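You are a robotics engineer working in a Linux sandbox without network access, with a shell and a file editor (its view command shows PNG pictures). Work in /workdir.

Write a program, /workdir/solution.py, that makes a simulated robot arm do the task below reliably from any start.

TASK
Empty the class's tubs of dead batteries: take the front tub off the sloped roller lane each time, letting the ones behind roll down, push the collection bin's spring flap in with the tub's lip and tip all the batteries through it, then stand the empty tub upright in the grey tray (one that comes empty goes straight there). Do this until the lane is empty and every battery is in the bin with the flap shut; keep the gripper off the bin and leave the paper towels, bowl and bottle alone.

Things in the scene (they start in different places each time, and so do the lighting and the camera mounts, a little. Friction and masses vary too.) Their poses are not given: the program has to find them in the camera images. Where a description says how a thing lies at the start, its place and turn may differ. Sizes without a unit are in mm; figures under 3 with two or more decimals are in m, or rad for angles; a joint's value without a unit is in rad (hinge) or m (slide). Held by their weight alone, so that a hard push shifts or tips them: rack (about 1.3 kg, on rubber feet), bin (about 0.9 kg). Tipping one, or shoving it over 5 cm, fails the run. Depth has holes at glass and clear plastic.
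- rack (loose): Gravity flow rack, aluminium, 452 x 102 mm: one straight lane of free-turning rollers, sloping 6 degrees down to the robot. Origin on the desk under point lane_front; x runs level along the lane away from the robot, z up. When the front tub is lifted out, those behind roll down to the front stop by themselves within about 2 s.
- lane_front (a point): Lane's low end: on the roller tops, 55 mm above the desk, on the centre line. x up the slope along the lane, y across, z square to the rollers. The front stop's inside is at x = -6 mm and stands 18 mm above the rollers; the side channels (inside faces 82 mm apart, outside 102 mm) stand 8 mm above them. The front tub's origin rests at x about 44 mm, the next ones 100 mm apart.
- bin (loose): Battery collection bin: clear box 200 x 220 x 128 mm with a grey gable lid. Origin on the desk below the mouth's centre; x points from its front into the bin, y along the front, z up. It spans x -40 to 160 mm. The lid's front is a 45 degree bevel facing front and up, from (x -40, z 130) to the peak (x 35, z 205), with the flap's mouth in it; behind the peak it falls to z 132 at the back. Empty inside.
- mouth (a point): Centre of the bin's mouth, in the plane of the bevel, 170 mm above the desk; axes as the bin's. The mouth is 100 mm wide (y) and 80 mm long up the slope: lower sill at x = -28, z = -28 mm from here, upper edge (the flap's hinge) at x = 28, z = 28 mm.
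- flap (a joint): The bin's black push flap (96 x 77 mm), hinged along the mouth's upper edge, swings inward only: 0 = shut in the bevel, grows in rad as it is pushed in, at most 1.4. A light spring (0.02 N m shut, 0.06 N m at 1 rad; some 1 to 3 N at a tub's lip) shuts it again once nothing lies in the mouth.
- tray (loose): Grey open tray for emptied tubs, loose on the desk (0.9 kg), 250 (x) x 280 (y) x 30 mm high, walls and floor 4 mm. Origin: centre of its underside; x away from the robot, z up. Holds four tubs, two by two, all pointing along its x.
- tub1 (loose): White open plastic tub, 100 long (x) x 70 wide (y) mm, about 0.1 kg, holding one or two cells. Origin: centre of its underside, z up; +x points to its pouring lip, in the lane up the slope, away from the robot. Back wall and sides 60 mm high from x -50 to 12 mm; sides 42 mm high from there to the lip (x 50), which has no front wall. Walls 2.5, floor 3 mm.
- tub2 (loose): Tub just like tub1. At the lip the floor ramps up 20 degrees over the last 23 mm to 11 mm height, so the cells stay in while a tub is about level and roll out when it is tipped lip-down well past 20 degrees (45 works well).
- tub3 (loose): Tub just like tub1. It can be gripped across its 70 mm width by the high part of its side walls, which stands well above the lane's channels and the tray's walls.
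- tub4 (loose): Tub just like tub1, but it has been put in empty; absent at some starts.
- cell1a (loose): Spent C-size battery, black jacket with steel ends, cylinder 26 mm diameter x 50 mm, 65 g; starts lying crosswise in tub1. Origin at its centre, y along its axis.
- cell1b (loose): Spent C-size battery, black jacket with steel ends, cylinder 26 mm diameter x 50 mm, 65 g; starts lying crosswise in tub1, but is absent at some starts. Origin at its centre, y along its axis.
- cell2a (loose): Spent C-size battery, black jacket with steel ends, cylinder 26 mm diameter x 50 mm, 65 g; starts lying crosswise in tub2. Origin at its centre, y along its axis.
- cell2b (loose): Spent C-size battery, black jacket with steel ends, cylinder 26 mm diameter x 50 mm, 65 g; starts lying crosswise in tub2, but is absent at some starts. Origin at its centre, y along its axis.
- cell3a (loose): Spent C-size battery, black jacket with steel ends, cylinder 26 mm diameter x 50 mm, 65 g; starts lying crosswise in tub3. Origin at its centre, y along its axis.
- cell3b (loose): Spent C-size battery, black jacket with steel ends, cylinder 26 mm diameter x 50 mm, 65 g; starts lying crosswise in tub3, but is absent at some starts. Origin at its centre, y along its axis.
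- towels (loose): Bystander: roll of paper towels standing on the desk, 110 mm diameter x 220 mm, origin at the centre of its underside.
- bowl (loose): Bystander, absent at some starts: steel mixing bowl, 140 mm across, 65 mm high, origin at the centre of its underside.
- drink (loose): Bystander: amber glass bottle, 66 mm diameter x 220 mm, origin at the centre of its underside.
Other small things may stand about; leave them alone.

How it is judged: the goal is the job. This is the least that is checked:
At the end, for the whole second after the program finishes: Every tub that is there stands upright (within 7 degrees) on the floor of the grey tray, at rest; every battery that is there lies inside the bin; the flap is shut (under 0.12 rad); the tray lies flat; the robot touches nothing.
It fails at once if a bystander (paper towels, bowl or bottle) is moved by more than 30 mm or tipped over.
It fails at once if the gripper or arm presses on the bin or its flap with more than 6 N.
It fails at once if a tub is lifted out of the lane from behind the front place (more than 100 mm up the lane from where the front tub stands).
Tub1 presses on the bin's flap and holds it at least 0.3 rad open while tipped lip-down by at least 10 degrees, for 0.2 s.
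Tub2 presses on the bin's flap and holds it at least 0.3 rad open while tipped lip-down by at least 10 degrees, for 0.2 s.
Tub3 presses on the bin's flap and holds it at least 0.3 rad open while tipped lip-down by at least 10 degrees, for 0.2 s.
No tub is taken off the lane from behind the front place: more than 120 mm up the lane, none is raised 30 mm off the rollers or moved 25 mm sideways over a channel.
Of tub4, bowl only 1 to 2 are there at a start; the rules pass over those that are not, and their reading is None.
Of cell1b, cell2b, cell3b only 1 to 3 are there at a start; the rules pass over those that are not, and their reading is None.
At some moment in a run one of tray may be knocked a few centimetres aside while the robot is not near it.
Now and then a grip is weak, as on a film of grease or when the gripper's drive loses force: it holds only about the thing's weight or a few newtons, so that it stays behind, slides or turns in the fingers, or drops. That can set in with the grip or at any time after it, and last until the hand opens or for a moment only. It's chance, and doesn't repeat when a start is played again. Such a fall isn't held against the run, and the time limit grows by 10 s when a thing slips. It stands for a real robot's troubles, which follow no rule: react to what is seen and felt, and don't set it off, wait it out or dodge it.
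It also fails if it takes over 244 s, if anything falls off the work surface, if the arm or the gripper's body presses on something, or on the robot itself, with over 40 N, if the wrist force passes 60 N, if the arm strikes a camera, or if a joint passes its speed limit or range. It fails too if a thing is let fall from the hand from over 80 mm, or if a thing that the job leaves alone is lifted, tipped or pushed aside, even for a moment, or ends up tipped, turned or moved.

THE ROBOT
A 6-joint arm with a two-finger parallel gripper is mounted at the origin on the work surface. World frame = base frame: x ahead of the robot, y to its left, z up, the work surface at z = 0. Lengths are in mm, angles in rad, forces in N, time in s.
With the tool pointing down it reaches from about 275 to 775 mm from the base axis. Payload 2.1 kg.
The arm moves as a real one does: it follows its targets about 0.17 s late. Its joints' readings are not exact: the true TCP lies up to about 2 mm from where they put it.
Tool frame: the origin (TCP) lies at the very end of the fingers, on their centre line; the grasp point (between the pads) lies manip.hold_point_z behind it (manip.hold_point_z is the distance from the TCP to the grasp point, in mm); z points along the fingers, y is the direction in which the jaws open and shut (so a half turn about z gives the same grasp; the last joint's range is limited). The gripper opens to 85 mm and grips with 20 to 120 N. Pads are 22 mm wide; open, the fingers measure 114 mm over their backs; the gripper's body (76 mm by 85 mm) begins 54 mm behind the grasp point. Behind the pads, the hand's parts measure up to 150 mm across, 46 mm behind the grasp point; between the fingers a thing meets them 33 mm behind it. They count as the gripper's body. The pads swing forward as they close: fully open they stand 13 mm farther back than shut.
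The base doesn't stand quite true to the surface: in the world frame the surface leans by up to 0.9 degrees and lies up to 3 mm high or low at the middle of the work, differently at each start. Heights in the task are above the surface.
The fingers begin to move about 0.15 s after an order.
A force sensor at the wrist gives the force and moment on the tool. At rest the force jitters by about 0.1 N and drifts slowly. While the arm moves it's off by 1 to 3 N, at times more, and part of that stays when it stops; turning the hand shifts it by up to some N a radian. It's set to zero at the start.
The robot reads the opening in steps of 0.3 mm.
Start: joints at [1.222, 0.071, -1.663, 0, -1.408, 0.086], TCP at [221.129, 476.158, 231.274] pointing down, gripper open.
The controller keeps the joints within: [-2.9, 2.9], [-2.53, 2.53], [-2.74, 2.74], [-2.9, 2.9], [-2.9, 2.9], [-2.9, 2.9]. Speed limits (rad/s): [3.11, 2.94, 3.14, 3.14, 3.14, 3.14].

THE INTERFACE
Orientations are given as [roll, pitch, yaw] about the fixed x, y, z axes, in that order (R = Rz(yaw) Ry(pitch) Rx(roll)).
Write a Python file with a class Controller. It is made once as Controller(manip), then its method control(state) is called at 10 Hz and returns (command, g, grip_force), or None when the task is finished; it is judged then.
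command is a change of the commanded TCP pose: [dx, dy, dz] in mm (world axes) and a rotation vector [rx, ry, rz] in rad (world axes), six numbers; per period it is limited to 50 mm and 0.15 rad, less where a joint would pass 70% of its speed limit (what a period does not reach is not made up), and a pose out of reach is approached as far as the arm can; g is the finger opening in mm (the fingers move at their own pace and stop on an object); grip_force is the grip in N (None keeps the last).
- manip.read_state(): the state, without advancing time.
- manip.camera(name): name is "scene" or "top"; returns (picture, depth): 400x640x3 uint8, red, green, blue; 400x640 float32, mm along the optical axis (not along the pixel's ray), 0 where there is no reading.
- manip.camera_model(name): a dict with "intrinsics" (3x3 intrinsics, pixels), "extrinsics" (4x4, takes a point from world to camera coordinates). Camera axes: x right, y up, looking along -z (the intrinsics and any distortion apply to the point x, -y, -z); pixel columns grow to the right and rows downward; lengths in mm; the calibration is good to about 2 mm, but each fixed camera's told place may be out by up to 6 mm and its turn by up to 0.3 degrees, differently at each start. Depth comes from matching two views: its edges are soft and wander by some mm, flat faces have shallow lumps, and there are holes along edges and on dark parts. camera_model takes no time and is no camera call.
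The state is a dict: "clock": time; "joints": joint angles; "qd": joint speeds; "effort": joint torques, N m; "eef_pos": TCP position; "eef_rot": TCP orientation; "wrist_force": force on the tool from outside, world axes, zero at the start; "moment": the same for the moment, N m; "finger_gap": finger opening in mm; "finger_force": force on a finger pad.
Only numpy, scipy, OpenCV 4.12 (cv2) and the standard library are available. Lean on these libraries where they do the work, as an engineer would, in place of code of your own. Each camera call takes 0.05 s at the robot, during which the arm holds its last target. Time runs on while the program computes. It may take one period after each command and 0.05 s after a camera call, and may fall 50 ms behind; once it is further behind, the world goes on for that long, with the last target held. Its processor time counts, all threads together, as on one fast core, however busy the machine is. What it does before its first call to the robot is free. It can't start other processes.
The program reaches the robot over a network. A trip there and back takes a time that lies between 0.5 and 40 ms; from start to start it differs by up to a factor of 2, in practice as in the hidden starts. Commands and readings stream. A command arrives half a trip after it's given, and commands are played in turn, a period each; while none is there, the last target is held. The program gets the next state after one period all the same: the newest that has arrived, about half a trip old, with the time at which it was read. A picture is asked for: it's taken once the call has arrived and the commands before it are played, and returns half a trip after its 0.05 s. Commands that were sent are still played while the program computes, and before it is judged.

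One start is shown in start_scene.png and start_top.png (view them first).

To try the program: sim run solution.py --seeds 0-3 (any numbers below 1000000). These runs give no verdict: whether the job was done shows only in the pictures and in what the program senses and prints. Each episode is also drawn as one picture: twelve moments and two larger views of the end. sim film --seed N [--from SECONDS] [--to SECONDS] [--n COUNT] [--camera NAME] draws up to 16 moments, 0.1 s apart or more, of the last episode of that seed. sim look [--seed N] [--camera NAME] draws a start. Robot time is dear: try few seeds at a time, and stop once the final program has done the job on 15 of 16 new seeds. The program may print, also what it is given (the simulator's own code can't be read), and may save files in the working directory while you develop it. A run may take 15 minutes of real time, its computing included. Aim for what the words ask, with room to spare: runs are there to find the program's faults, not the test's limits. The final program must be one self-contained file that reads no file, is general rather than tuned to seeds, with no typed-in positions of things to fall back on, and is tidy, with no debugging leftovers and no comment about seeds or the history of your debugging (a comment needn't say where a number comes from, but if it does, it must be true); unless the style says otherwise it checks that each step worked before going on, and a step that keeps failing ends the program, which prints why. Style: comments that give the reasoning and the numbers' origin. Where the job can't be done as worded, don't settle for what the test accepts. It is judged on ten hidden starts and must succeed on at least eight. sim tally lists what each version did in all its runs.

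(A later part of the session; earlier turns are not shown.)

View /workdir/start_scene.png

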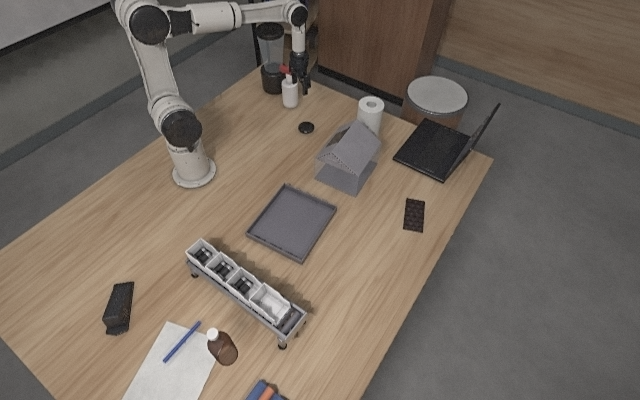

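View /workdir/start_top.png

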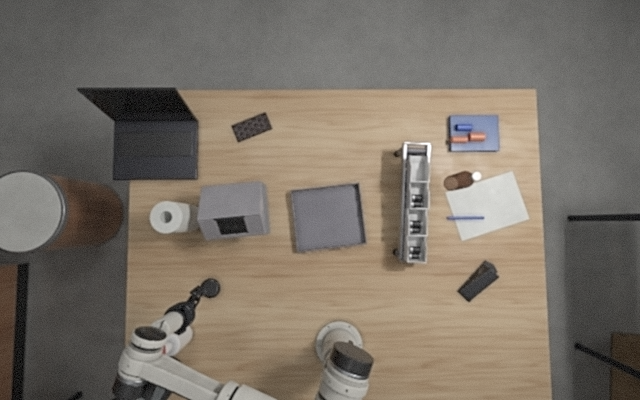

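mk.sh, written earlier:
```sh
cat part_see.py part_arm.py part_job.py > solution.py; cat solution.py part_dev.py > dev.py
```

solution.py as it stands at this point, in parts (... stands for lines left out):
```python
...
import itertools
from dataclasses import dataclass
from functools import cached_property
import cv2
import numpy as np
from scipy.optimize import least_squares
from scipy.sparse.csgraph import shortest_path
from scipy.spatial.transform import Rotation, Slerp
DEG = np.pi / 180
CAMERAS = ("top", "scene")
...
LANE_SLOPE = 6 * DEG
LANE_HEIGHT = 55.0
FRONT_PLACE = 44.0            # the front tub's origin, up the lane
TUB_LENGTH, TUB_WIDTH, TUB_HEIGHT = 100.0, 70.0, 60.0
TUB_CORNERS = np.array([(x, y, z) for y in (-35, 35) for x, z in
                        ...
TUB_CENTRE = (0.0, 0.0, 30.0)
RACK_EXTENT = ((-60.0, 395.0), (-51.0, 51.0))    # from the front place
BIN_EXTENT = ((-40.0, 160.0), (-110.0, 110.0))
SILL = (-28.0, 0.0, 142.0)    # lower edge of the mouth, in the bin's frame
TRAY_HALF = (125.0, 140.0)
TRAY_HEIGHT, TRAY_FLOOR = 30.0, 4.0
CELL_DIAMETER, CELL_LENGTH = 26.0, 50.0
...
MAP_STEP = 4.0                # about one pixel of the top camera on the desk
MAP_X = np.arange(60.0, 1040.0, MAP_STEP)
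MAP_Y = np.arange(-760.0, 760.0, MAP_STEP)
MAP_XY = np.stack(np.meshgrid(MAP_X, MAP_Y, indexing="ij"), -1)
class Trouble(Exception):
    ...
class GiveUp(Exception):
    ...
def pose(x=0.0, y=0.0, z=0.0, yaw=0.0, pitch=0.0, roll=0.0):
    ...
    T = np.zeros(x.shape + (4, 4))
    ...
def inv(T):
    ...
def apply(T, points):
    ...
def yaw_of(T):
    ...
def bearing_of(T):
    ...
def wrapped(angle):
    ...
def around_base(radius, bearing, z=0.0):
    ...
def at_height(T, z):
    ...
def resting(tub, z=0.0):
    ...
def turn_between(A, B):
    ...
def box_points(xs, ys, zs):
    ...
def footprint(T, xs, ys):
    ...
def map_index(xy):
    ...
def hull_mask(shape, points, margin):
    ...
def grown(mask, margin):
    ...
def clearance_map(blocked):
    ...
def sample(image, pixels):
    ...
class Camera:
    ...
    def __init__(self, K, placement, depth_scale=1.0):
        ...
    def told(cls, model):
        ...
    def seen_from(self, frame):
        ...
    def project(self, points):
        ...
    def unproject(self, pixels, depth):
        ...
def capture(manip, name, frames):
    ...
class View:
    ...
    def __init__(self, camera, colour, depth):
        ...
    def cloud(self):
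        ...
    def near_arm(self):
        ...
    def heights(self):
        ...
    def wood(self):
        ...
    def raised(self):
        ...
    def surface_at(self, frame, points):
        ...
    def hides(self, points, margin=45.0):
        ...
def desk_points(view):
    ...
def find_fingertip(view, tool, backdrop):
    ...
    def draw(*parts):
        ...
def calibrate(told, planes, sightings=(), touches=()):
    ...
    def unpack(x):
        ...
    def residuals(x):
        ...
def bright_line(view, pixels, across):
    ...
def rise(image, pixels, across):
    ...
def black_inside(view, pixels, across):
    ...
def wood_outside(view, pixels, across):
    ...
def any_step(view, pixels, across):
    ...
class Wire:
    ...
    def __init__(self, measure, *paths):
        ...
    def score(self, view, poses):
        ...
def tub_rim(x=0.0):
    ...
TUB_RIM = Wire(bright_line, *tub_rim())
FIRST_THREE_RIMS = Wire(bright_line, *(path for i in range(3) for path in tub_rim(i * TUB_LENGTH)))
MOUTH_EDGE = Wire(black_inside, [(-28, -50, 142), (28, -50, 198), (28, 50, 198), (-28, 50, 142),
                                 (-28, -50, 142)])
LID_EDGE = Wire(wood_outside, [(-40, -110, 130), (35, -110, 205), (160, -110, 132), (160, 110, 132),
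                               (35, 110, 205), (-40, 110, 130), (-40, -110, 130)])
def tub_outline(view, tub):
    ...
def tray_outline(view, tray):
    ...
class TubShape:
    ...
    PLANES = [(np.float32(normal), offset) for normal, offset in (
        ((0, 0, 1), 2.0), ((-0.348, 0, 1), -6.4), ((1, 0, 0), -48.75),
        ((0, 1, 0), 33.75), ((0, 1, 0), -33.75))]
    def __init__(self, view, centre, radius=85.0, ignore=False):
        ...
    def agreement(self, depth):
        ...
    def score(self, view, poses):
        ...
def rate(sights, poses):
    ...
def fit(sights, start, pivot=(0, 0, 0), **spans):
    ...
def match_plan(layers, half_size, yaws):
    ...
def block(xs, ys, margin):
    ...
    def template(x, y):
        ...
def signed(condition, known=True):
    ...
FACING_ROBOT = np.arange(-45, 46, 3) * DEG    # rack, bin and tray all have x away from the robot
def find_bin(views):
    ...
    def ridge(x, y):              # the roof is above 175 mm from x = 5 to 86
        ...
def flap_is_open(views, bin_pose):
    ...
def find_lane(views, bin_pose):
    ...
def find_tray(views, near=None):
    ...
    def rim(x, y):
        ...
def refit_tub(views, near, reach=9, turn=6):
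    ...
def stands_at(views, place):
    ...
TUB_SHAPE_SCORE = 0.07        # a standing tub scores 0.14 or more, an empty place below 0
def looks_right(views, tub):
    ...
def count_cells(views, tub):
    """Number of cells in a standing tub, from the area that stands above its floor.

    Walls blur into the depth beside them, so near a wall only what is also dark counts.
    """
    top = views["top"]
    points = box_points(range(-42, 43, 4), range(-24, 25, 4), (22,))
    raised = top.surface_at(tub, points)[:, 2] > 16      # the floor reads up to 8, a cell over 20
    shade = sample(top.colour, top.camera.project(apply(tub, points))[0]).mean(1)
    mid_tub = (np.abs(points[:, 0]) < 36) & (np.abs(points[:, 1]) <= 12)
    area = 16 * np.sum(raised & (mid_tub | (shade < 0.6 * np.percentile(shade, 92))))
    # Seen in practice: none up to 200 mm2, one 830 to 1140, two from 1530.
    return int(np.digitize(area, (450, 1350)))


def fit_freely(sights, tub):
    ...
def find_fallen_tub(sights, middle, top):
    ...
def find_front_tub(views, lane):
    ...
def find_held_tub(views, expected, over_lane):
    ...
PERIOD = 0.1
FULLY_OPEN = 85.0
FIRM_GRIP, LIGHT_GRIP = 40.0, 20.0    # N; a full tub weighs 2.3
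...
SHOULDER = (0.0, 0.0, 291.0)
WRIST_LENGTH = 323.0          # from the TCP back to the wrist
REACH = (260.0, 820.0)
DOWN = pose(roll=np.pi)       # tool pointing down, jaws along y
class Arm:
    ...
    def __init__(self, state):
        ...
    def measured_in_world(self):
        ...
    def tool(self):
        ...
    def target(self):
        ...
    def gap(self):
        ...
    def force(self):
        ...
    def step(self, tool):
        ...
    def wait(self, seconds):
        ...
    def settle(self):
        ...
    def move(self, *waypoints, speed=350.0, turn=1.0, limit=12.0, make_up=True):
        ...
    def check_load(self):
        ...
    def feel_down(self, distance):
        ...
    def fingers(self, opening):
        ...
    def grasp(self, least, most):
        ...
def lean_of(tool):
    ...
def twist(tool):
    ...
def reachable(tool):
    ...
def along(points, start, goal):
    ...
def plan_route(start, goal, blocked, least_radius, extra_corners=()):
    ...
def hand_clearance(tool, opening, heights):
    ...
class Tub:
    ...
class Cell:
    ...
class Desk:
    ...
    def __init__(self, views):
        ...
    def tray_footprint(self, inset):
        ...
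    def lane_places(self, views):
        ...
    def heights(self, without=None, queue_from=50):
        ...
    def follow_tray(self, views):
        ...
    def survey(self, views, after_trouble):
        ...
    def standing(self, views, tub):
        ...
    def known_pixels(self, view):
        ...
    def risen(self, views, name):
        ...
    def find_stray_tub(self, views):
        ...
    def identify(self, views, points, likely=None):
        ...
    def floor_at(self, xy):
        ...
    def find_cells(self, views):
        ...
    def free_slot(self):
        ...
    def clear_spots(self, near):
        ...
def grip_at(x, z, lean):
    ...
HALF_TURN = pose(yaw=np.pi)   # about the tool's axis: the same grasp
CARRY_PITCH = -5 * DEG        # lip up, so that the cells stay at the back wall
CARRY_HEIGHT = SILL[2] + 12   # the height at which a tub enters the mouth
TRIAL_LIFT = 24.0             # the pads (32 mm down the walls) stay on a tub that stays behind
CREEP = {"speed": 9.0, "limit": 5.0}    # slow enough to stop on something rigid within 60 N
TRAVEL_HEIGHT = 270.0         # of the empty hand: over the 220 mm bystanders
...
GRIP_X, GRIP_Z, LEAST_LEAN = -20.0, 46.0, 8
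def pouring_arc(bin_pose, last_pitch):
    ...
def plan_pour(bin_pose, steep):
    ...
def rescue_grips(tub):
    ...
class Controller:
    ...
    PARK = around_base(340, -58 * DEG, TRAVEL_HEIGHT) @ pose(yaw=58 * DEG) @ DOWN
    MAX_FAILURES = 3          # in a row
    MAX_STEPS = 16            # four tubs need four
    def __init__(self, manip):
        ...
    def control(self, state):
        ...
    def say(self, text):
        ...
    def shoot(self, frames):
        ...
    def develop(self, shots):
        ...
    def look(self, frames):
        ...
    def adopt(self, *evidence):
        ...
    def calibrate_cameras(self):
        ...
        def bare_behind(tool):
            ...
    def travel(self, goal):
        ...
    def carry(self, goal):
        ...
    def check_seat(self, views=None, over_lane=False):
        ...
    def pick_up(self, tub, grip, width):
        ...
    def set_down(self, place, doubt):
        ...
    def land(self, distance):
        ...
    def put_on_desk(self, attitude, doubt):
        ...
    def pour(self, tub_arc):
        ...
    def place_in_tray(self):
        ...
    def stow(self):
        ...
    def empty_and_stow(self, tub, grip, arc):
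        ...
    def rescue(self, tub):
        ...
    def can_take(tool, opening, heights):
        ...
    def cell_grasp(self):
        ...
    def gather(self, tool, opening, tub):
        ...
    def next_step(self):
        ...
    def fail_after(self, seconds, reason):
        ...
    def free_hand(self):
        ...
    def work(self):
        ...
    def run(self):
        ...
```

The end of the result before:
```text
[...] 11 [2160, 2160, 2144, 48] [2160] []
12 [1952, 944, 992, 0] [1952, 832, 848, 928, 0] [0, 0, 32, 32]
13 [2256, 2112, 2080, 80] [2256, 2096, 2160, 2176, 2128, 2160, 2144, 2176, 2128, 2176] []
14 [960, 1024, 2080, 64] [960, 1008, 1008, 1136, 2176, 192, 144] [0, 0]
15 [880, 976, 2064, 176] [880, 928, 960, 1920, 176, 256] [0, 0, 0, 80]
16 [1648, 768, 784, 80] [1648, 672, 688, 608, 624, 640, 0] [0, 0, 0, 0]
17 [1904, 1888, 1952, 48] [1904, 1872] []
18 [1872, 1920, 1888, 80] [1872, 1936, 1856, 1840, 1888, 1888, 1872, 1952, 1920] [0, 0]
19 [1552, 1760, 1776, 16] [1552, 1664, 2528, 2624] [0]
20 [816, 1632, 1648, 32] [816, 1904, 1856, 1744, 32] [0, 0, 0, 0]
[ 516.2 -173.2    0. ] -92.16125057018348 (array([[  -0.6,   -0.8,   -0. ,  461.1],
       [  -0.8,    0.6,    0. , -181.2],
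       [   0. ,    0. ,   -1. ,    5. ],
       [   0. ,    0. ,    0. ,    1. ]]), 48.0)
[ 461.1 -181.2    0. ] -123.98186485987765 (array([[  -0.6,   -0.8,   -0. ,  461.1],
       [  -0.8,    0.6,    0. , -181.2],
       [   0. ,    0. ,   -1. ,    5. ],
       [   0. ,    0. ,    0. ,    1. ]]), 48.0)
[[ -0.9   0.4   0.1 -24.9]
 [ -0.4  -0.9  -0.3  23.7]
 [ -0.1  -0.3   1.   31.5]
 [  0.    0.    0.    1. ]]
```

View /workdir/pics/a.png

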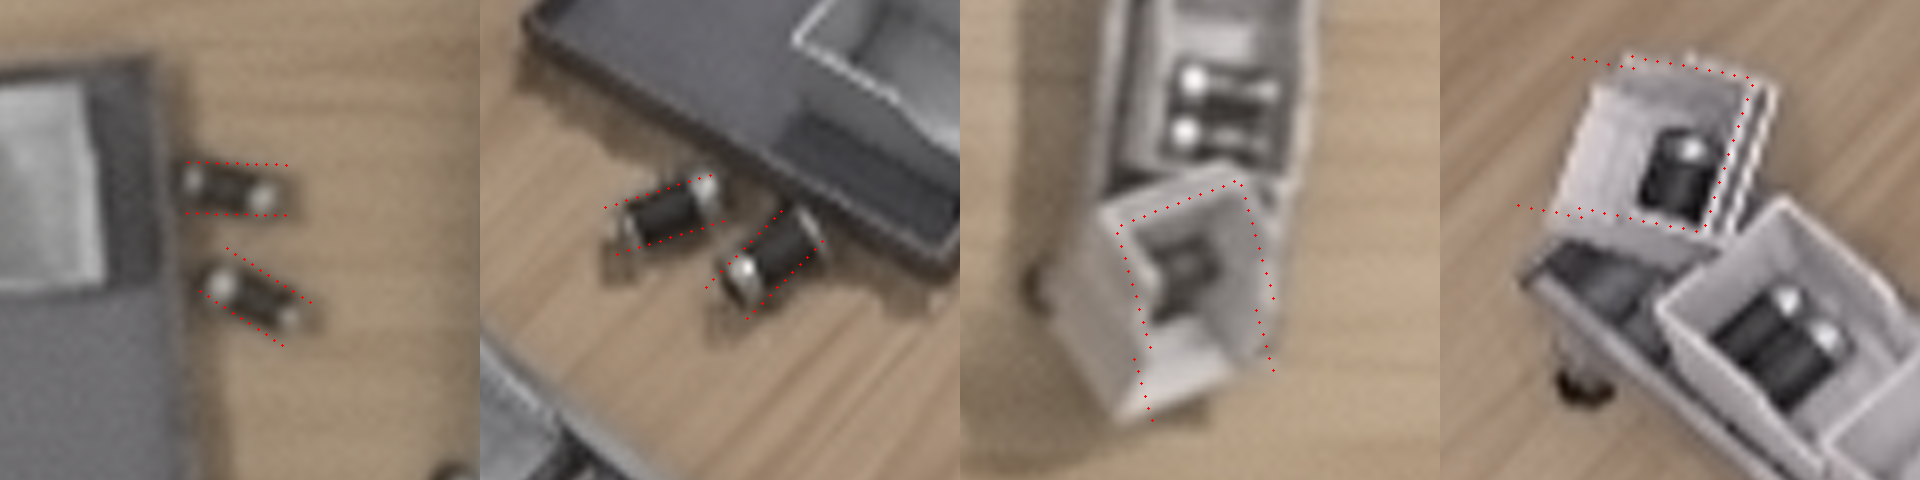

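```bash
cd /workdir; sed -i 's/# Seen in practice: none up to 200 mm2, one 830 to 1140, two from 1530./# Measured: none gives up to 340 mm2, one 600 to 1150, two from 1550./; s/np.digitize(area, (450, 1350))/np.digitize(area, (420, 1350))/' part_see.py; sh mk.sh; sed -n '/^class Arm/,/^def lean_of/p' solution.py; cat part_job.py | sed -n 1,215p; awk 'length>110' solution.py | wc -l; python3 -m pyflakes solution.py
```

```bash
cd /workdir; sed -n '215,$p' part_job.py; awk 'length>110{print NR": "length}' solution.py | tr '\n' ' '
```

```text
class Arm:
    """Motions as generators of commands. Poses are in the desk's frame."""

    def __init__(self, state):
        self.state = state
        self.desk = np.eye(4)
        self.opening, self.grip_force = FULLY_OPEN, FIRM_GRIP
        self.load_width = None        # gap at which the fingers hold something
        self.commanded = self.measured_in_world()

    def measured_in_world(self):
        return pose(*self.state["eef_pos"], *self.state["eef_rot"][::-1])

    @property
    def tool(self):
        return inv(self.desk) @ self.measured_in_world()

    @property
    def target(self):
        return inv(self.desk) @ self.commanded

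    @property
    def gap(self):
        return self.state["finger_gap"]

    @property
    def force(self):
        return np.array(self.state["wrist_force"])

    def step(self, tool):
        new = self.desk @ tool
        change = np.r_[new[:3, 3] - self.commanded[:3, 3], turn_between(self.commanded, new)]
        self.commanded = new
        yield change

    def wait(self, seconds):
        for _ in range(round(seconds / PERIOD)):
            yield np.zeros(6)

    def settle(self):
        """Wait until the arm has caught up with its target."""
        for _ in range(8):
            yield np.zeros(6)
            if (np.linalg.norm(self.tool[:3, 3] - self.target[:3, 3]) < 1.0
                    and np.abs(self.state["qd"]).max() < 0.015):
                return
        # It never got there (a step was clipped), so count on from where it really is.
        self.commanded = self.measured_in_world()

    def move(self, *waypoints, speed=350.0, turn=1.0, limit=12.0, make_up=True):
        """Move through the waypoints; raises Trouble on a bump or if the load is lost.

        The default force limit stands well clear of a full tub's 2.3 N plus the sensor's
        3 N of error in motion. What a joint's speed limit clips is made up once, slowly.
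        """
        knots = np.array([self.target, *waypoints])
        turns = Rotation.from_matrix(knots[:, :3, :3])
        quaternions = turns.as_quat()
        for before, after in itertools.pairwise(quaternions):
            after *= np.sign(before @ after) or 1
        values = np.c_[knots[:, :3, 3], quaternions]
        durations = np.maximum(np.linalg.norm(np.diff(knots[:, :3, 3], axis=0), axis=1) / speed,
                               (turns[1:] * turns[:-1].inv()).magnitude() / turn)
        times = np.r_[0, np.cumsum(durations + 1e-6)]
        # Averaging the constant-speed path over time ramps the speed and rounds the corners,
        # so that the cells are not thrown about.
        kernel = np.array([1, 2, 3, 2, 1]) / 9 if speed > 120 else np.array([1, 2, 1]) / 4
        pad = (len(kernel) - 1) * PERIOD
        clock = np.arange(PERIOD - pad, times[-1] + pad + PERIOD, PERIOD)
        path = np.transpose([np.convolve(np.interp(clock, times, v), kernel, "valid") for v in values.T])
        limit = max(limit, np.linalg.norm(self.force) + 4)    # a move may start under load
        for value in path:
            tool = pose(*value[:3])
            tool[:3, :3] = Rotation.from_quat(value[3:]).as_matrix()
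            yield from self.step(tool)
            if np.linalg.norm(self.force) > limit:
                # The target is ahead of the lagging arm: pull it back, and give way by 3 mm.
                yield from self.step(pose(*3 * self.force / np.linalg.norm(self.force)) @ self.tool)
                yield from self.settle()
                raise Trouble("the hand bumped into something")
            self.check_load()
        yield from self.settle()
        self.check_load()
        miss = np.linalg.norm(self.tool[:3, 3] - knots[-1, :3, 3])
        if miss > 3 or np.linalg.norm(turn_between(self.tool, knots[-1])) > 2 * DEG:
            if not make_up:
                raise Trouble("the arm cannot reach the pose")
            yield from self.move(knots[-1], speed=speed / 2, turn=turn / 2, limit=limit, make_up=False)

    def check_load(self):
        if self.load_width and self.gap < self.load_width - 6:
            self.load_width = None
            raise Trouble("the load slipped out of the fingers")

    def feel_down(self, distance):
        """Creep down until something is felt; the tool's pose there, or None.

        Contact stiffens by some 15 N per mm of command and the arm reacts 0.3 s late, so
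        4 mm/s keeps the peak near 20 N.
        """
        rest = self.force[2]
        for _ in range(round(distance / 0.4)):
            yield from self.step(pose(z=-0.4) @ self.target)
            if self.force[2] - rest > 2.0:
                contact = self.tool
                yield from self.step(pose(z=0.3) @ contact)
                return contact
        return None

    def fingers(self, opening):
        """Open or close, and wait until the fingers have stopped."""
        self.opening, self.load_width = opening, None
        yield from self.wait(0.3)
        for _ in range(15):
            before = self.gap
            yield np.zeros(6)
            if abs(self.gap - before) < 0.2:
                return

    def grasp(self, least, most):
        """Close on something that should be between `least` and `most` wide."""
        self.grip_force = FIRM_GRIP
        # Not fully shut: fingers that lose their load would swing forward on to it.
        yield from self.fingers(least - 10)
        if not least < self.gap < most:
            gap = self.gap
            yield from self.fingers(min(most + 10, FULLY_OPEN))
            raise Trouble(f"the fingers closed to {gap:.0f} mm")
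        self.load_width = self.gap


def lean_of(tool):


# ---------------------------------------------------------------------- desk

@dataclass(eq=False)
class Tub:
    pose: np.ndarray
    cells: int = 0
    where: str = "desk"           # "lane", "tray" or "desk" if it stands there, else "fallen"


@dataclass(eq=False)
class Cell:
    pose: np.ndarray              # on the surface under its middle, x along its axis


class Desk:
    """Where things are, brought up to date by each survey."""

    def __init__(self, views):
        self.first = views
        self.bin = find_bin(views)
        self.lane = find_lane(views, self.bin)
        self.tray = find_tray(views)
        self.tub_count = sum(self.lane_places(views))
        self.cell_count = sum(count_cells(views, refit_tub(views, self.lane @ pose(x=i * TUB_LENGTH)))
                              for i in range(self.tub_count))
        self.in_lane = self.tub_count
        self.front = None
        self.tubs = []            # those off the lane
        self.cells = []           # spilt ones
        self.flap_open = False
        # The bystanders. The three big things are left out, to be drawn in from their poses.
        big = (footprint(self.bin, *BIN_EXTENT) | footprint(self.lane, *RACK_EXTENT)
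               | self.tray_footprint(0))
        heights = np.nan_to_num(views["top"].heights)
        self.bystanders = np.where(grown(big, 9) & (heights < 210) | ~views["top"].raised, 0, heights)

    def tray_footprint(self, inset):
        return footprint(self.tray, *((inset - half, half - inset) for half in TRAY_HALF))

    def lane_places(self, views):
        return [stands_at(views, self.lane @ pose(x=i * TUB_LENGTH)) for i in range(4)]

    def heights(self, without=None, queue_from=50):
        """Height map of everything but one thing. The lane counts as full from `queue_from` on."""
        heights = self.bystanders.copy()
        rack_x = (MAP_XY - self.lane[:2, 3]) @ self.lane[:2, 0]
        rack_top = self.lane[2, 3] + rack_x * np.tan(LANE_SLOPE) + 18
        parts = [(footprint(self.bin, *BIN_EXTENT), 135), (footprint(self.bin, (-32, 160), BIN_EXTENT[1]), 205),
                 (footprint(self.lane, *RACK_EXTENT), rack_top),
                 (footprint(self.lane, (queue_from, 350), (-41, 41)), rack_top + 42),
                 (self.tray_footprint(-2), TRAY_FLOOR),
                 (self.tray_footprint(-2) & ~self.tray_footprint(5), TRAY_HEIGHT)]
        for tub in filter(None, [*self.tubs, self.front]):
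            if tub is not without:
                corners = apply(tub.pose, TUB_CORNERS)
                parts.append((hull_mask(heights.shape, np.c_[map_index(corners)[::-1]], 0), corners[:, 2].max()))
        parts += [(footprint(cell.pose, (-25, 25), (-13, 13)), cell.pose[2, 3] + CELL_DIAMETER)
                  for cell in self.cells if cell is not without]
        for area, top in parts:
            heights = np.maximum(heights, area * top)
        return heights

    def follow_tray(self, views):
        """Find the tray again, and the tubs in it, which slide a little when it is knocked."""
        before, self.tray = self.tray, find_tray(views, self.tray)
        if np.linalg.norm(self.tray[:2, 3] - before[:2, 3]) > 8:
            for tub in self.tubs:
                if tub.where == "tray":
                    tub.pose = refit_tub(views, self.tray @ inv(before) @ tub.pose, 18)

    def survey(self, views, after_trouble):
        self.bin = find_bin(views)
        self.flap_open = flap_is_open(views, self.bin)
        self.follow_tray(views)
        places = self.lane_places(views)
        self.in_lane = sum(places)
        self.front = None
        if places[0]:
            front = find_front_tub(views, self.lane)
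            self.front = Tub(front, count_cells(views, front), "lane")
        # Tubs that were set down properly are where they were put; all others are searched for.
        self.tubs = [self.standing(views, refit_tub(views, tub.pose, 12)) for tub in self.tubs
                     if tub.where != "fallen"]
        self.tubs = [tub for tub in self.tubs if looks_right(views, tub.pose)]
        while self.in_lane + len(self.tubs) < self.tub_count:
            tub = self.find_stray_tub(views)
            if tub is None:
                break
            self.tubs.append(tub)
        if after_trouble and self.front and not looks_right(views, self.front.pose):
            cloud = views["top"].cloud.reshape(-1, 3)
            over_place = (np.abs(apply(inv(self.lane), cloud) - (-30, 0, 75)) < (55, 70, 50)).all(1)
            self.front = self.identify(views, cloud[over_place], self.front) or self.front
        self.cells = self.find_cells(views)

    def standing(self, views, tub):
        in_tray = (np.abs(apply(inv(self.tray) @ tub, TUB_CORNERS)[:, :2]) < TRAY_HALF).all()
        return Tub(tub, count_cells(views, tub), "tray" if in_tray else "desk")

    def known_pixels(self, view):
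        """Pixels of the tubs already found, with 3 to spare for the depth's soft edges."""
        mask = np.zeros(view.depth.shape, bool)
        for tub in self.tubs:
            mask |= hull_mask(mask.shape, view.camera.project(apply(tub.pose, TUB_CORNERS))[0], 3)
        return mask

    def risen(self, views, name):
        """Pixels off rack and roof that are clearly nearer than at first, and not yet explained."""
        view, first = views[name], self.first[name]
        # The nearest of each pixel's neighbours allows for edges that wander.
        before = cv2.erode(np.where(first.depth > 0, first.depth, 1e5).astype(np.float32),
                           np.ones((3, 3), np.uint8))
        open_desk = ~(footprint(self.lane, *RACK_EXTENT) | footprint(self.bin, (30, 175), (-125, 125)))
        open_desk[[0, -1]] = open_desk[:, [0, -1]] = False      # what is off the map lands here
        return ((view.depth > 0) & (before - view.depth > 11) & open_desk[map_index(view.cloud)]
                & ~view.near_arm & ~first.near_arm & ~self.known_pixels(view))

    def find_stray_tub(self, views):
        """Look for a tub where new points are thickest above the height of a lying cell.

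        Both cameras are needed: from straight above, thin walls hardly show in the depth.
        """
        points = np.vstack([view.cloud[self.risen(views, name) & (view.cloud[..., 2] > 28)]
                            for name, view in views.items()])
        counts = np.zeros(MAP_XY.shape[:2], np.float32)
        np.add.at(counts, map_index(points), 1)
        density = cv2.GaussianBlur(counts, (0, 0), 25 / MAP_STEP)
        peak = MAP_XY[np.unravel_index(density.argmax(), density.shape)]
        points = points[np.linalg.norm(points[:, :2] - peak, axis=1) < 85]
        return self.identify(views, points) if len(points) > 30 else None

    def identify(self, views, points, likely=None):
        """The tub that these points belong to, or None if no tub fits them."""
        middle, top = np.percentile(points[:, :2], (5, 95), axis=0).mean(0), np.percentile(points[:, 2], 97)
        # Rack, bin and the tubs farther up the lane must not be taken for parts of this one.
        others = self.heights(without=self.front, queue_from=10)
        sights = []
        for view in views.values():
            ignore = self.known_pixels(view) | (view.cloud[..., 2] < others[map_index(view.cloud)] + 4)
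            sights.append((view, TubShape(view, (*middle, top - 30), 95, ignore)))
        tub, score = find_fallen_tub(sights, middle, top)
        if score < TUB_SHAPE_SCORE:
            return None
        if tub[2, 2] < np.cos(45 * DEG):
            return Tub(tub, where="fallen")
        if likely is None:
            level = pose(*apply(tub, TUB_CENTRE)[:2], self.floor_at(tub[:2, 3]), yaw_of(tub))
            likely = self.standing(views, refit_tub(views, level, 15, 16))
        # Depth alone tilts a standing tub by up to 18 degrees; its rim is far more exact.
        sights += [(view, TUB_RIM) for view in views.values()]
        tub, score = fit_freely(sights, tub)
        stands = tub[2, 2] > np.cos(8 * DEG) and abs(tub[2, 3] - likely.pose[2, 3]) < 8
        if stands or rate(sights, likely.pose[None])[0] > 0.8 * score:
            return likely
        return Tub(tub, where="fallen")

    def floor_at(self, xy):
        return TRAY_FLOOR * self.tray_footprint(0)[map_index(xy)]

    def find_cells(self, views):
        cloud = views["top"].cloud
        risen = self.risen(views, "top") & (cloud[..., 2] > 14) & (cloud[..., 2] < 60)
        # A cell covers 6 by 12 pixels. Opening by 3 removes wandering edges and the tray's rim.
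        solid = cv2.morphologyEx(risen.astype(np.uint8), cv2.MORPH_OPEN, np.ones((3, 3), np.uint8))
        count, labels = cv2.connectedComponents(solid)
        cells = []
        for blob in (cloud[labels == label] for label in range(1, count)):
            if len(blob) < 28 or np.percentile(blob[:, 2], 80) < 20:
                continue
            middle = blob[:, :2].mean(0)
            axis = np.linalg.svd(blob[:, :2] - middle, full_matrices=False)[2][0]
            reach = ((blob[:, :2] - middle) @ axis).max()
            if reach > 40:        # two lying end to end: take the one at this end
                middle = middle + (reach - CELL_LENGTH / 2) * axis
            cells.append(Cell(pose(*middle, self.floor_at(middle), np.arctan2(axis[1], axis[0]))))
        return cells

    def free_slot(self):
        """A free place in the tray. The far row goes first, as the hand leans over the near one."""
        others = [apply(inv(self.tray) @ tub.pose, TUB_CORNERS) for tub in self.tubs if tub.where == "tray"]
        # Columns at +-58 leave the open fingers (+-57) 21 mm from the walls.
        for row, y in itertools.product((1, -1), (58, -58)):
            # The free stretch from the end wall (inside at 121) to the nearest tub in the column.
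            in_column = [(corners[:, 0] * row).max() for corners in others
                         if corners[:, 1].min() < y + 52 and corners[:, 1].max() > y - 52]
            limit = max(in_column, default=-121.0)
            if 121 - limit > TUB_LENGTH + 6:
                return self.tray @ pose(row * max(61, (121 + limit) / 2), y, TRAY_FLOOR)
        return None

    def clear_spots(self, near):
        """Places on the bare desk to set a tub down, roomy and near ones first."""
        room = clearance_map(self.heights() > 0)
        # Far enough out to be grasped again, and not hidden by the parked arm.
        spots = [around_base(radius, b * DEG) for radius in range(340, 601, 20) for b in range(-35, 61, 5)]
        spots = [spot for spot in spots if room[map_index(spot[:2, 3])] > 70]
        return sorted(spots, key=lambda spot: 0.05 * np.linalg.norm(spot[:2, 3] - near[:2, 3])
                      - min(room[map_index(spot[:2, 3])], 120))


# --------------------------------------------------------------------- grips

def grip_at(x, z, lean):
    """The tool in a tub's frame, with the pads' centres on its side walls at (x, z).

    70 mm open, the pads stand about 8 mm back from their shut place 18.7 mm behind the TCP.
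    """
    return pose(x=x, z=z, pitch=-lean) @ pose(z=-26.0) @ DOWN


HALF_TURN = pose(yaw=np.pi)   # about the tool's axis: the same grasp
CARRY_PITCH = -5 * DEG        # lip up, so that the cells stay at the back wall
CARRY_HEIGHT = SILL[2] + 12   # the height at which a tub enters the mouth
4
```

```text
CARRY_HEIGHT = SILL[2] + 12   # the height at which a tub enters the mouth
TRIAL_LIFT = 24.0             # the pads (32 mm down the walls) stay on a tub that stays behind
CREEP = {"speed": 9.0, "limit": 5.0}    # slow enough to stop on something rigid within 60 N
TRAVEL_HEIGHT = 270.0         # of the empty hand: over the 220 mm bystanders
# The pads sit over the centre of mass of a full tub (x about -18, from the sizes and masses),
# so that a weak grip has little reason to turn it. Leaning back by 8 degrees keeps the hand
# some 15 mm off the lid while pouring, and still suits a tray that is close to the base.
GRIP_X, GRIP_Z, LEAST_LEAN = -20.0, 46.0, 8


def pouring_arc(bin_pose, last_pitch):
    """Poses of a tub that tips about the sill, from level to `last_pitch` degrees.

    Up to 45 degrees the 38 mm of low wall are inside, which opens the flap to about 1 rad,
    and the underside clears the sill by 12 mm. Beyond that the hinge comes round to the
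    high walls and the fingers, so the tub draws back and closer to the sill.
    """
    arc = []
    for pitch in np.linspace(0, last_pitch, 11):
        depth, gap = np.interp(pitch, (45, 70), (38, 12)), np.interp(pitch, (45, 70), (12, 7))
        arc.append(bin_pose @ pose(*SILL, pitch=pitch * DEG) @ pose(x=depth - TUB_LENGTH / 2, z=gap))
    return arc


def plan_pour(bin_pose, steep):
    """The grip and the arc for a pour. A far bin takes more lean, to keep the wrist in reach.

    Cells lying crosswise roll out at 45 degrees. Those that a fall has turned lengthwise
    stay, and need a steep pour, for which the hand must hold the tub farther back.
    """
    for last_pitch in range(70 if steep else 45, 39, -5):
        arc = pouring_arc(bin_pose, last_pitch)
        for lean in range(LEAST_LEAN, 25, 2):
            grip = grip_at(-33.0 if last_pitch > 45 else GRIP_X, GRIP_Z, lean * DEG)
            if all(reachable(tub @ grip) for tub in arc):
                return grip, arc
    raise GiveUp("the bin is out of reach")


def rescue_grips(tub):
    """Ways to pick up a tub however it lies, best first: (grip, width, attitude at release).

    The hand tilts by 40 to 50 degrees at most. A tub that this does not bring upright is
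    let go past its tipping point, and falls the rest of the way or on to its back wall.
    """
    up = tub[2, :3]
    if abs(up[1]) > np.cos(45 * DEG):
        # On its side: pinch it between underside and rims, where the back wall stiffens it.
        # It balances at about 60 degrees of roll; much under 49 a finger would meet the desk.
        roll = np.sign(up[1]) * 90 * DEG
        return [(pose(-38, 0, 30, roll=-roll) @ pose(z=18, pitch=lean * DEG) @ pose(z=-24) @ DOWN,
                 TUB_HEIGHT, pose(roll=np.sign(roll) * 49 * DEG)) for lean in (0, -20, 20)]
    pitch = wrapped(np.arctan2(-up[0], up[2]) + 70 * DEG) - 70 * DEG     # upside down is -180
    grips = []
    for tilt in np.array([0, -20, 20, -35, 35]) * DEG:
        lean = pitch - tilt
        back = np.array([-np.sin(lean), 0, np.cos(lean)])
        # As deep as the palm allows, which a thing meets 33 mm behind the pads' centres.
        centre = np.array([-14.0, 0, 28])
        pads = centre + back * (((TUB_CORNERS - centre) @ back).max() - 21)
        release = np.clip(0, lean - 40 * DEG, lean + 40 * DEG)
        grips.append((abs(release) + 0.2 * abs(tilt),
                      (grip_at(pads[0], pads[2], lean), TUB_WIDTH, pose(pitch=release))))
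    return [grip for _, grip in sorted(grips, key=lambda option: option[0])]


# ------------------------------------------------------------------- the job

class Controller:
    # Beside the base, where the arm hides nothing that matters from either camera.
    PARK = around_base(340, -58 * DEG, TRAVEL_HEIGHT) @ pose(yaw=58 * DEG) @ DOWN
    MAX_FAILURES = 3          # in a row
    MAX_STEPS = 16            # four tubs need four

    def __init__(self, manip):
        self.manip = manip
        self.told = {name: Camera.told(manip.camera_model(name)) for name in CAMERAS}
        self.cameras = self.told
        self.arm = None
        self.desk = None
        self.grip = None          # the tool in the frame of the tub it holds
        self.over_home = False    # that tub is still right above where it stood
        self.pour_owed = False    # the tub in work came loaded and is yet to be tipped
        self.poured = 0           # cells tipped at the mouth so far
        self.repours = 0
        self.failures = 0         # steps in a row that ran into trouble
        self.had_trouble = False
        self.script = self.run()

    def control(self, state):
        self.arm = self.arm or Arm(state)
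        self.arm.state = state
        command = next(self.script, None)
        return None if command is None else (command, self.arm.opening, self.arm.grip_force)

    def say(self, text):
        print(f"{self.arm.state['clock']:6.1f} s  {text}")

    # ---- Looking ----

    def shoot(self, frames):
        return {name: capture(self.manip, name, frames) for name in CAMERAS}

    def develop(self, shots):
        return {name: View(self.cameras[name], *shots[name]) for name in CAMERAS}

    def look(self, frames):
        return self.develop(self.shoot(frames))

    def adopt(self, *evidence):
        self.arm.desk, cameras = calibrate(self.told, *evidence)
        self.cameras = {name: camera.seen_from(self.arm.desk) for name, camera in cameras.items()}

    def calibrate_cameras(self):
        """Show both cameras the fingertips left and right of the middle, and touch the desk."""
        arm = self.arm
        shots = self.shoot(3)
        planes = {name: desk_points(view) for name, view in self.develop(shots).items()}
        self.adopt(planes)
        first = self.develop(shots)
        room = clearance_map(first["top"].raised | np.isnan(first["top"].heights) | ~first["top"].wood)

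        def bare_behind(tool):
            point = apply(tool, (0, 0, -25))
            eyes = np.array([camera.position for camera in self.cameras.values()])
            behind = eyes + (point - eyes) * eyes[:, 2:] / (eyes[:, 2:] - point[2])
            return min(80, room[map_index(behind)].min())

        arm.opening = 0.0
        yield from arm.move(at_height(arm.target, TRAVEL_HEIGHT))
        sightings = []
        for side in (1, -1):
            # Tilted sideways, the fingers show their full outline clear of the forearm.
            stations = [around_base(radius, side * b * DEG, 250) @ pose(yaw=-90 * DEG, pitch=-side * 55 * DEG)
                        @ DOWN for b in (30, 25, 35, 20, 40, 45, 15) for radius in (370, 340, 400, 310, 430)]
            for _ in range(self.MAX_FAILURES):
                station = max(stations, key=bare_behind)
                yield from arm.move(station, speed=270, turn=0.9)
                pixels = {name: find_fingertip(view, arm.tool, first[name])
                          for name, view in self.look(2).items()}
                sightings += [(name, arm.state["eef_pos"], pixel)
                              for name, pixel in pixels.items() if pixel is not None]
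                if all(pixel is not None for pixel in pixels.values()):
                    break
                stations = [T for T in stations if np.linalg.norm(T[:3, 3] - station[:3, 3]) > 45]
        if {name for name, _, _ in sightings} != set(CAMERAS):
            raise GiveUp("a camera cannot make out the fingertips")

        spot = max((around_base(radius, b * DEG) for b in range(-35, 26, 5) for radius in (340, 320, 300)),
                   key=lambda T: min(75, room[map_index(T[:2, 3])])) @ DOWN
        yield from arm.move(at_height(spot, 230), at_height(spot, 35))
        yield from arm.move(at_height(spot, 11), speed=60)      # the cameras' heights err by up to 8 mm
        contact = yield from arm.feel_down(22)
        if contact is None:
            raise GiveUp("the desk is not where the cameras see it")
        self.adopt(planes, sightings, [(arm.desk @ contact)[:3, 3]])

    # ---- Moving about ----

    def travel(self, goal):
        """Move the empty hand up, across everything, and down to `goal`."""
        start, end = (at_height(T, max(T[2, 3], TRAVEL_HEIGHT)) for T in (self.arm.target, goal))
        corners = plan_route(start[:2, 3], end[:2, 3], np.zeros(MAP_XY.shape[:2], bool), 310) or []
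        yield from self.arm.move(start, *along([(*xy, TRAVEL_HEIGHT) for xy in corners], start, end), goal,
                                 speed=400)

    def carry(self, goal):
        """Carry a tub to above the tool pose `goal`: round the tall things, or else over them."""
        arm, desk = self.arm, self.desk
        heights = desk.heights() * ~footprint(desk.lane, (-70, 120), (-60, 60))
        bin_corners = apply(desk.bin, box_points((-120,), (-195, -120, 120, 195), (0,)))[:, :2]
        offset = inv(self.grip)
        # The more the hand leans back, the nearer the base its wrist is.
        least_radius = 265 + WRIST_LENGTH * np.sin(np.clip(lean_of(self.grip), 8 * DEG, 25 * DEG))
        for height in (CARRY_HEIGHT, 240.0):
            start, end = (resting(T @ offset, height) for T in (arm.target, goal))
            corners = plan_route(start[:2, 3], end[:2, 3], heights > height - 15, least_radius, bin_corners)
            if corners is not None:
                break
        else:
            raise GiveUp("there is no clear way to carry the tub")
        start, end = start @ self.grip, end @ self.grip
        # The route is planned for the tub's middle; the TCP follows at its own offset.
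        shift = end[:2, 3] - (end @ offset)[:2, 3]
        self.over_home = False
        yield from arm.move(start, *along([(*(xy + shift), end[2, 3]) for xy in corners], start, end),
                            speed=250)

    def check_seat(self, views=None, over_lane=False):
        """Make sure that the tub has neither slid nor turned in the fingers."""
        tool = self.arm.tool
        tub = find_held_tub(views or self.look(1), tool @ inv(self.grip), over_lane)
        if tub is not None:
            self.grip = inv(tub) @ tool
            raise Trouble("the tub has shifted in the fingers")

    def pick_up(self, tub, grip, width):
        arm, desk = self.arm, self.desk
        tool = tub.pose @ grip
        arm.opening = FULLY_OPEN
        yield from self.travel(tool @ pose(z=-75))
        if self.failures or tub.where != "lane":
            # Its pose is less sure, so the fingertips creep past the rim, 27 mm before the goal.
            yield from arm.move(tool @ pose(z=-40), speed=70)
            yield from arm.move(tool @ pose(z=-15), **CREEP)
        yield from arm.move(tool, speed=70)
        yield from arm.grasp(width - 5, width + 5)
        self.grip, self.over_home = grip, True
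        if tub is desk.front:
            desk.front = None
        else:
            desk.tubs.remove(tub)
        # In the lane the lift also eases the tub 2 mm off the front stop.
        raised = tub.pose @ pose(x=2, z=TRIAL_LIFT) if tub.where == "lane" else pose(z=TRIAL_LIFT) @ tub.pose
        yield from arm.move(raised @ grip, speed=80)

    def set_down(self, place, doubt):
        """Lower the tub on to `place`, feeling for it over the last `doubt` mm, and let go.

        Returns whether it came to rest at the expected height.
        """
        arm = self.arm
        tool = place @ self.grip
        if arm.target[2, 3] > tool[2, 3] + 60:
            yield from arm.move(at_height(tool, arm.target[2, 3]), pose(z=doubt + 30) @ tool, speed=200)
        # Should it meet something early, a light grip lets it slide before the force is high.
        arm.grip_force = LIGHT_GRIP
        yield from arm.move(pose(z=doubt) @ tool, speed=50)
        contact = yield from self.land(doubt + 6)
        return contact is not None and abs(contact[2, 3] - tool[2, 3]) < 4

    def land(self, distance):
        """Creep down until the tub rests, let go and draw back; the tool at contact, or None."""
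        arm = self.arm
        # A weak grip slides instead of pressing, so finding no contact is no reason to hold on.
        contact = yield from arm.feel_down(distance)
        yield from arm.fingers(FULLY_OPEN)
        self.grip = None
        yield from arm.move(arm.target @ pose(z=-55), speed=150)
        return contact

    def put_on_desk(self, attitude, doubt):
        """Set the tub down on a clear spot, turned as nearly away from the robot as can be."""
        heights = self.desk.heights()
        for spot in self.desk.clear_spots(self.arm.target):
            for yaw in np.array([0, 45, -45, 90, -90, 135, -135, 180]) * DEG:
                place = resting(spot @ pose(yaw=yaw) @ attitude @ inv(pose(*TUB_CENTRE)))
                tool = place @ self.grip
                if reachable(tool) and hand_clearance(tool, FULLY_OPEN, heights) > 8:
                    yield from self.carry(tool)
                    yield from self.set_down(place, doubt)
                    return
        raise GiveUp("there is no room to set the tub down")

    # ---- Steps ----

    def pour(self, tub_arc):
        """Push the flap in with the lip, tip the tub about the sill, and back out the same way.

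        The tub goes in level, because the cells start to roll as soon as it dips.
        """
        arm = self.arm
        arc = [tub @ self.grip for tub in tub_arc]
        # With the lip 35 mm before the sill, the whole tub is clear of the bin.
        outside = (self.desk.bin @ pose(*SILL, pitch=CARRY_PITCH)
                   @ pose(x=-35 - TUB_LENGTH / 2, z=CARRY_HEIGHT - SILL[2]) @ self.grip)
        yield from self.carry(outside)
        yield from arm.move(outside, speed=100)
        self.check_seat()
        gently = {"speed": 75, "limit": 8.0}      # the flap takes 1 to 3 N
        try:
            yield from arm.move(arc[0], **gently)
            yield from arm.move(*arc, turn=0.6, **gently)
            yield from arm.wait(1.0)
        except Trouble:
            if arm.load_width:
                passed = [tool for tool in arc if tool[2, 0] >= arm.target[2, 0]]
                yield from arm.move(*passed[::-1], outside, turn=0.6, speed=60)
            raise
        yield from arm.move(*arc[::-1], outside, turn=0.8, speed=100)
        self.check_seat()
        self.pour_owed = False

    def place_in_tray(self):
        """The next free place, and the tub's pose as it is set down there."""
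        place = self.desk.free_slot()
        if place is None:
            raise Trouble("there is no free place in the tray")
        # Close to the base, setting the tub down lip first keeps the wrist farther out.
        for dip in range(0, 25, 3):
            tub = resting(place @ pose(pitch=dip * DEG), TRAY_FLOOR)
            if reachable(tub @ self.grip):
                return place, tub
        raise Trouble("the tray is out of reach")

    def stow(self):
        yield from self.carry(self.place_in_tray()[1] @ self.grip)
        # The tray may have been knocked while the arm was away, so look once it is there.
        views = self.look(2)
        self.check_seat(views)
        self.desk.follow_tray(views)
        place, tub = self.place_in_tray()
        if (yield from self.set_down(tub, doubt=8)):        # if not, the survey will search for it
            self.desk.tubs.append(Tub(place, where="tray"))

    def empty_and_stow(self, tub, grip, arc):
        self.pour_owed |= tub.cells > 0 or self.desk.flap_open
        self.say(f"taking a tub from the {tub.where}; cells in it: {tub.cells}")
        yield from self.pick_up(tub, grip, TUB_WIDTH)
        if tub.where == "lane":
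            self.check_seat(over_lane=True)
        if self.pour_owed:
            yield from self.pour(arc)
            self.poured += tub.cells
        yield from self.stow()

    def rescue(self, tub):
        """Move a tub that the usual grip cannot take to a clear spot, turning it upright."""
        self.say("rescuing a tub that lies awkwardly")
        heights = self.desk.heights(without=tub)
        for (grip, width, attitude), flip in itertools.product(rescue_grips(tub.pose), (np.eye(4), HALF_TURN)):
            if self.can_take(tub.pose @ grip @ flip, FULLY_OPEN, heights):
                yield from self.pick_up(tub, grip @ flip, width)
                yield from self.put_on_desk(attitude, doubt=12)
                return
        raise Trouble("the hand cannot get at a fallen tub")

    @staticmethod
    def can_take(tool, opening, heights):
        return reachable(tool) and all(hand_clearance(tool @ pose(z=-back), opening, heights) > 2
                                       for back in (0, 35, 70))

    def cell_grasp(self):
        """A free grasp on a spilt cell, across it or else by its ends: (tool, opening) or None."""
        cells = [(cell, self.desk.heights(without=cell)) for cell in self.desk.cells]
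        for (width, turn), tilt, (cell, heights), flip in itertools.product(
                ((CELL_DIAMETER, 0), (CELL_LENGTH, 90)), (0, 25, -25), cells, (np.eye(4), HALF_TURN)):
            # The fingertips stop about 5 mm above the surface.
            tool = (cell.pose @ pose(z=CELL_DIAMETER / 2, yaw=turn * DEG, pitch=tilt * DEG)
                    @ pose(z=-3 if tilt else -8) @ DOWN @ flip)
            for opening in (width + 22, width + 12):
                if self.can_take(tool, opening, heights):
                    return tool, opening
        return None

    def gather(self, tool, opening, tub):
        """Put a spilt cell into a tub: only a tub may push the flap."""
        arm = self.arm
        self.say("picking up a spilt cell")
        arm.opening = opening
        yield from self.travel(tool @ pose(z=-70))
        yield from arm.move(tool @ pose(z=-32), speed=70)
        yield from arm.move(tool, **CREEP)
        yield from arm.grasp(CELL_DIAMETER - 6, CELL_LENGTH + 8)
        yield from arm.move(tool @ pose(z=-70), speed=150)
        # The cell goes in crosswise. Held across, the fingers fit inside the tub, over any cell
        # already there; held by its ends, they have to stay above the walls.
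        across = arm.load_width < 40
        drop = tub.pose @ pose(-5, 0, 36 if across else 64, yaw=90 * DEG * across) @ DOWN
        drop = min(drop, drop @ HALF_TURN, key=lambda T: abs(twist(T)))
        yield from self.travel(drop @ pose(z=-50))
        yield from arm.move(drop, speed=60)
        yield from arm.fingers(arm.load_width + 10)
        yield from arm.move(drop @ pose(z=-50), speed=150)

    def next_step(self):
        """The most pressing step, or None if the job is done."""
        desk = self.desk
        strays = [tub for tub in desk.tubs if tub.where != "tray"]
        # Spilt cells go back into a standing tub, if possible the one that is yet to be tipped.
        standing = [tub for tub in strays + desk.tubs if tub.where != "fallen"]
        grasp = self.cell_grasp()
        if grasp and standing and all(tub.where != "fallen" for tub in strays):
            return self.gather(*grasp, standing[0])
        waiting = strays + [tub for tub in desk.tubs if tub.cells] + ([desk.front] if desk.front else [])
        if not waiting:
            if desk.in_lane:
                return self.fail_after(2.0, "a tub has not rolled down to the front")
            if len(desk.tubs) < desk.tub_count:
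                return self.fail_after(0.5, "a tub is missing")
            if desk.cells:
                return self.fail_after(0.5, "the hand cannot get at a spilt cell")
            if not desk.flap_open:
                return None
            waiting = desk.tubs[::-1]             # pushing the flap in again frees what jams it
        tub = waiting[0]
        if tub.where == "tray":
            self.repours += 1
            if self.repours > self.MAX_FAILURES:
                raise GiveUp("a cell stays in its tub or in the flap, however often it is tipped")
        grip, arc = plan_pour(desk.bin, steep=tub.cells > 0 and tub.where != "lane")
        if not (tub.cells or self.pour_owed or desk.flap_open):
            grip = grip_at(GRIP_X, GRIP_Z, LEAST_LEAN * DEG)
        if tub.where == "lane" or (tub.where != "fallen"
                                   and self.can_take(tub.pose @ grip, FULLY_OPEN, desk.heights(tub))):
            return self.empty_and_stow(tub, grip, arc)
        return self.rescue(tub)

    def fail_after(self, seconds, reason):
        """Leave things time to come to rest before they are looked at again."""
        yield from self.arm.wait(seconds)
        raise Trouble(reason)

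    def free_hand(self):
        """After trouble: set a tub that is still held down safely, and draw back."""
        arm = self.arm
        for _ in range(2):
            if self.grip is None or not arm.load_width:
                break
            try:
                if self.over_home:
                    yield from self.land(TRIAL_LIFT)
                else:
                    # A tub that has turned far is let go as level as the wrist allows.
                    lean = lean_of(self.grip)
                    level = np.clip(0, lean - 40 * DEG, lean + 40 * DEG)
                    yield from self.put_on_desk(pose(pitch=level), doubt=15)
            except Trouble as trouble:
                self.say(trouble)
        if arm.load_width:
            if arm.target[2, 3] > 80:
                raise GiveUp("the load cannot be set down")
            yield from arm.fingers(min(arm.load_width + 15, FULLY_OPEN))
        self.grip = None
        if arm.target[2, 3] < TRAVEL_HEIGHT - 1:
            yield from arm.move(arm.target @ pose(z=-50), speed=100)

    def work(self):
        yield from self.calibrate_cameras()
        for _ in range(self.MAX_STEPS):
            yield from self.travel(self.PARK)
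            self.arm.opening = FULLY_OPEN
            views = self.look(3)
            self.desk = self.desk or Desk(views)
            self.desk.survey(views, after_trouble=self.failures > 0)
            step = self.next_step()
            if step is None:
                if self.had_trouble and self.poured < self.desk.cell_count:
                    raise GiveUp("the tubs are stowed, but a spilt cell is nowhere to be seen")
                self.say(f"done: lane empty, {len(self.desk.tubs)} empty tubs in the tray, flap shut")
                return
            try:
                yield from step
                self.failures = 0
            except Trouble as trouble:
                self.say(trouble)
                self.failures += 1
                self.had_trouble = True
                yield from self.free_hand()
                if self.failures == self.MAX_FAILURES:
                    raise GiveUp(f"{self.failures} steps in a row failed; the last time, {trouble}") from None
        raise GiveUp(f"the job is not done after {self.MAX_STEPS} steps")

    def run(self):
        try:
            yield from self.work()
        except (GiveUp, Trouble) as reason:
            self.say(f"giving up: {reason}")
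864: 113 935: 112 943: 113 1420: 111
```

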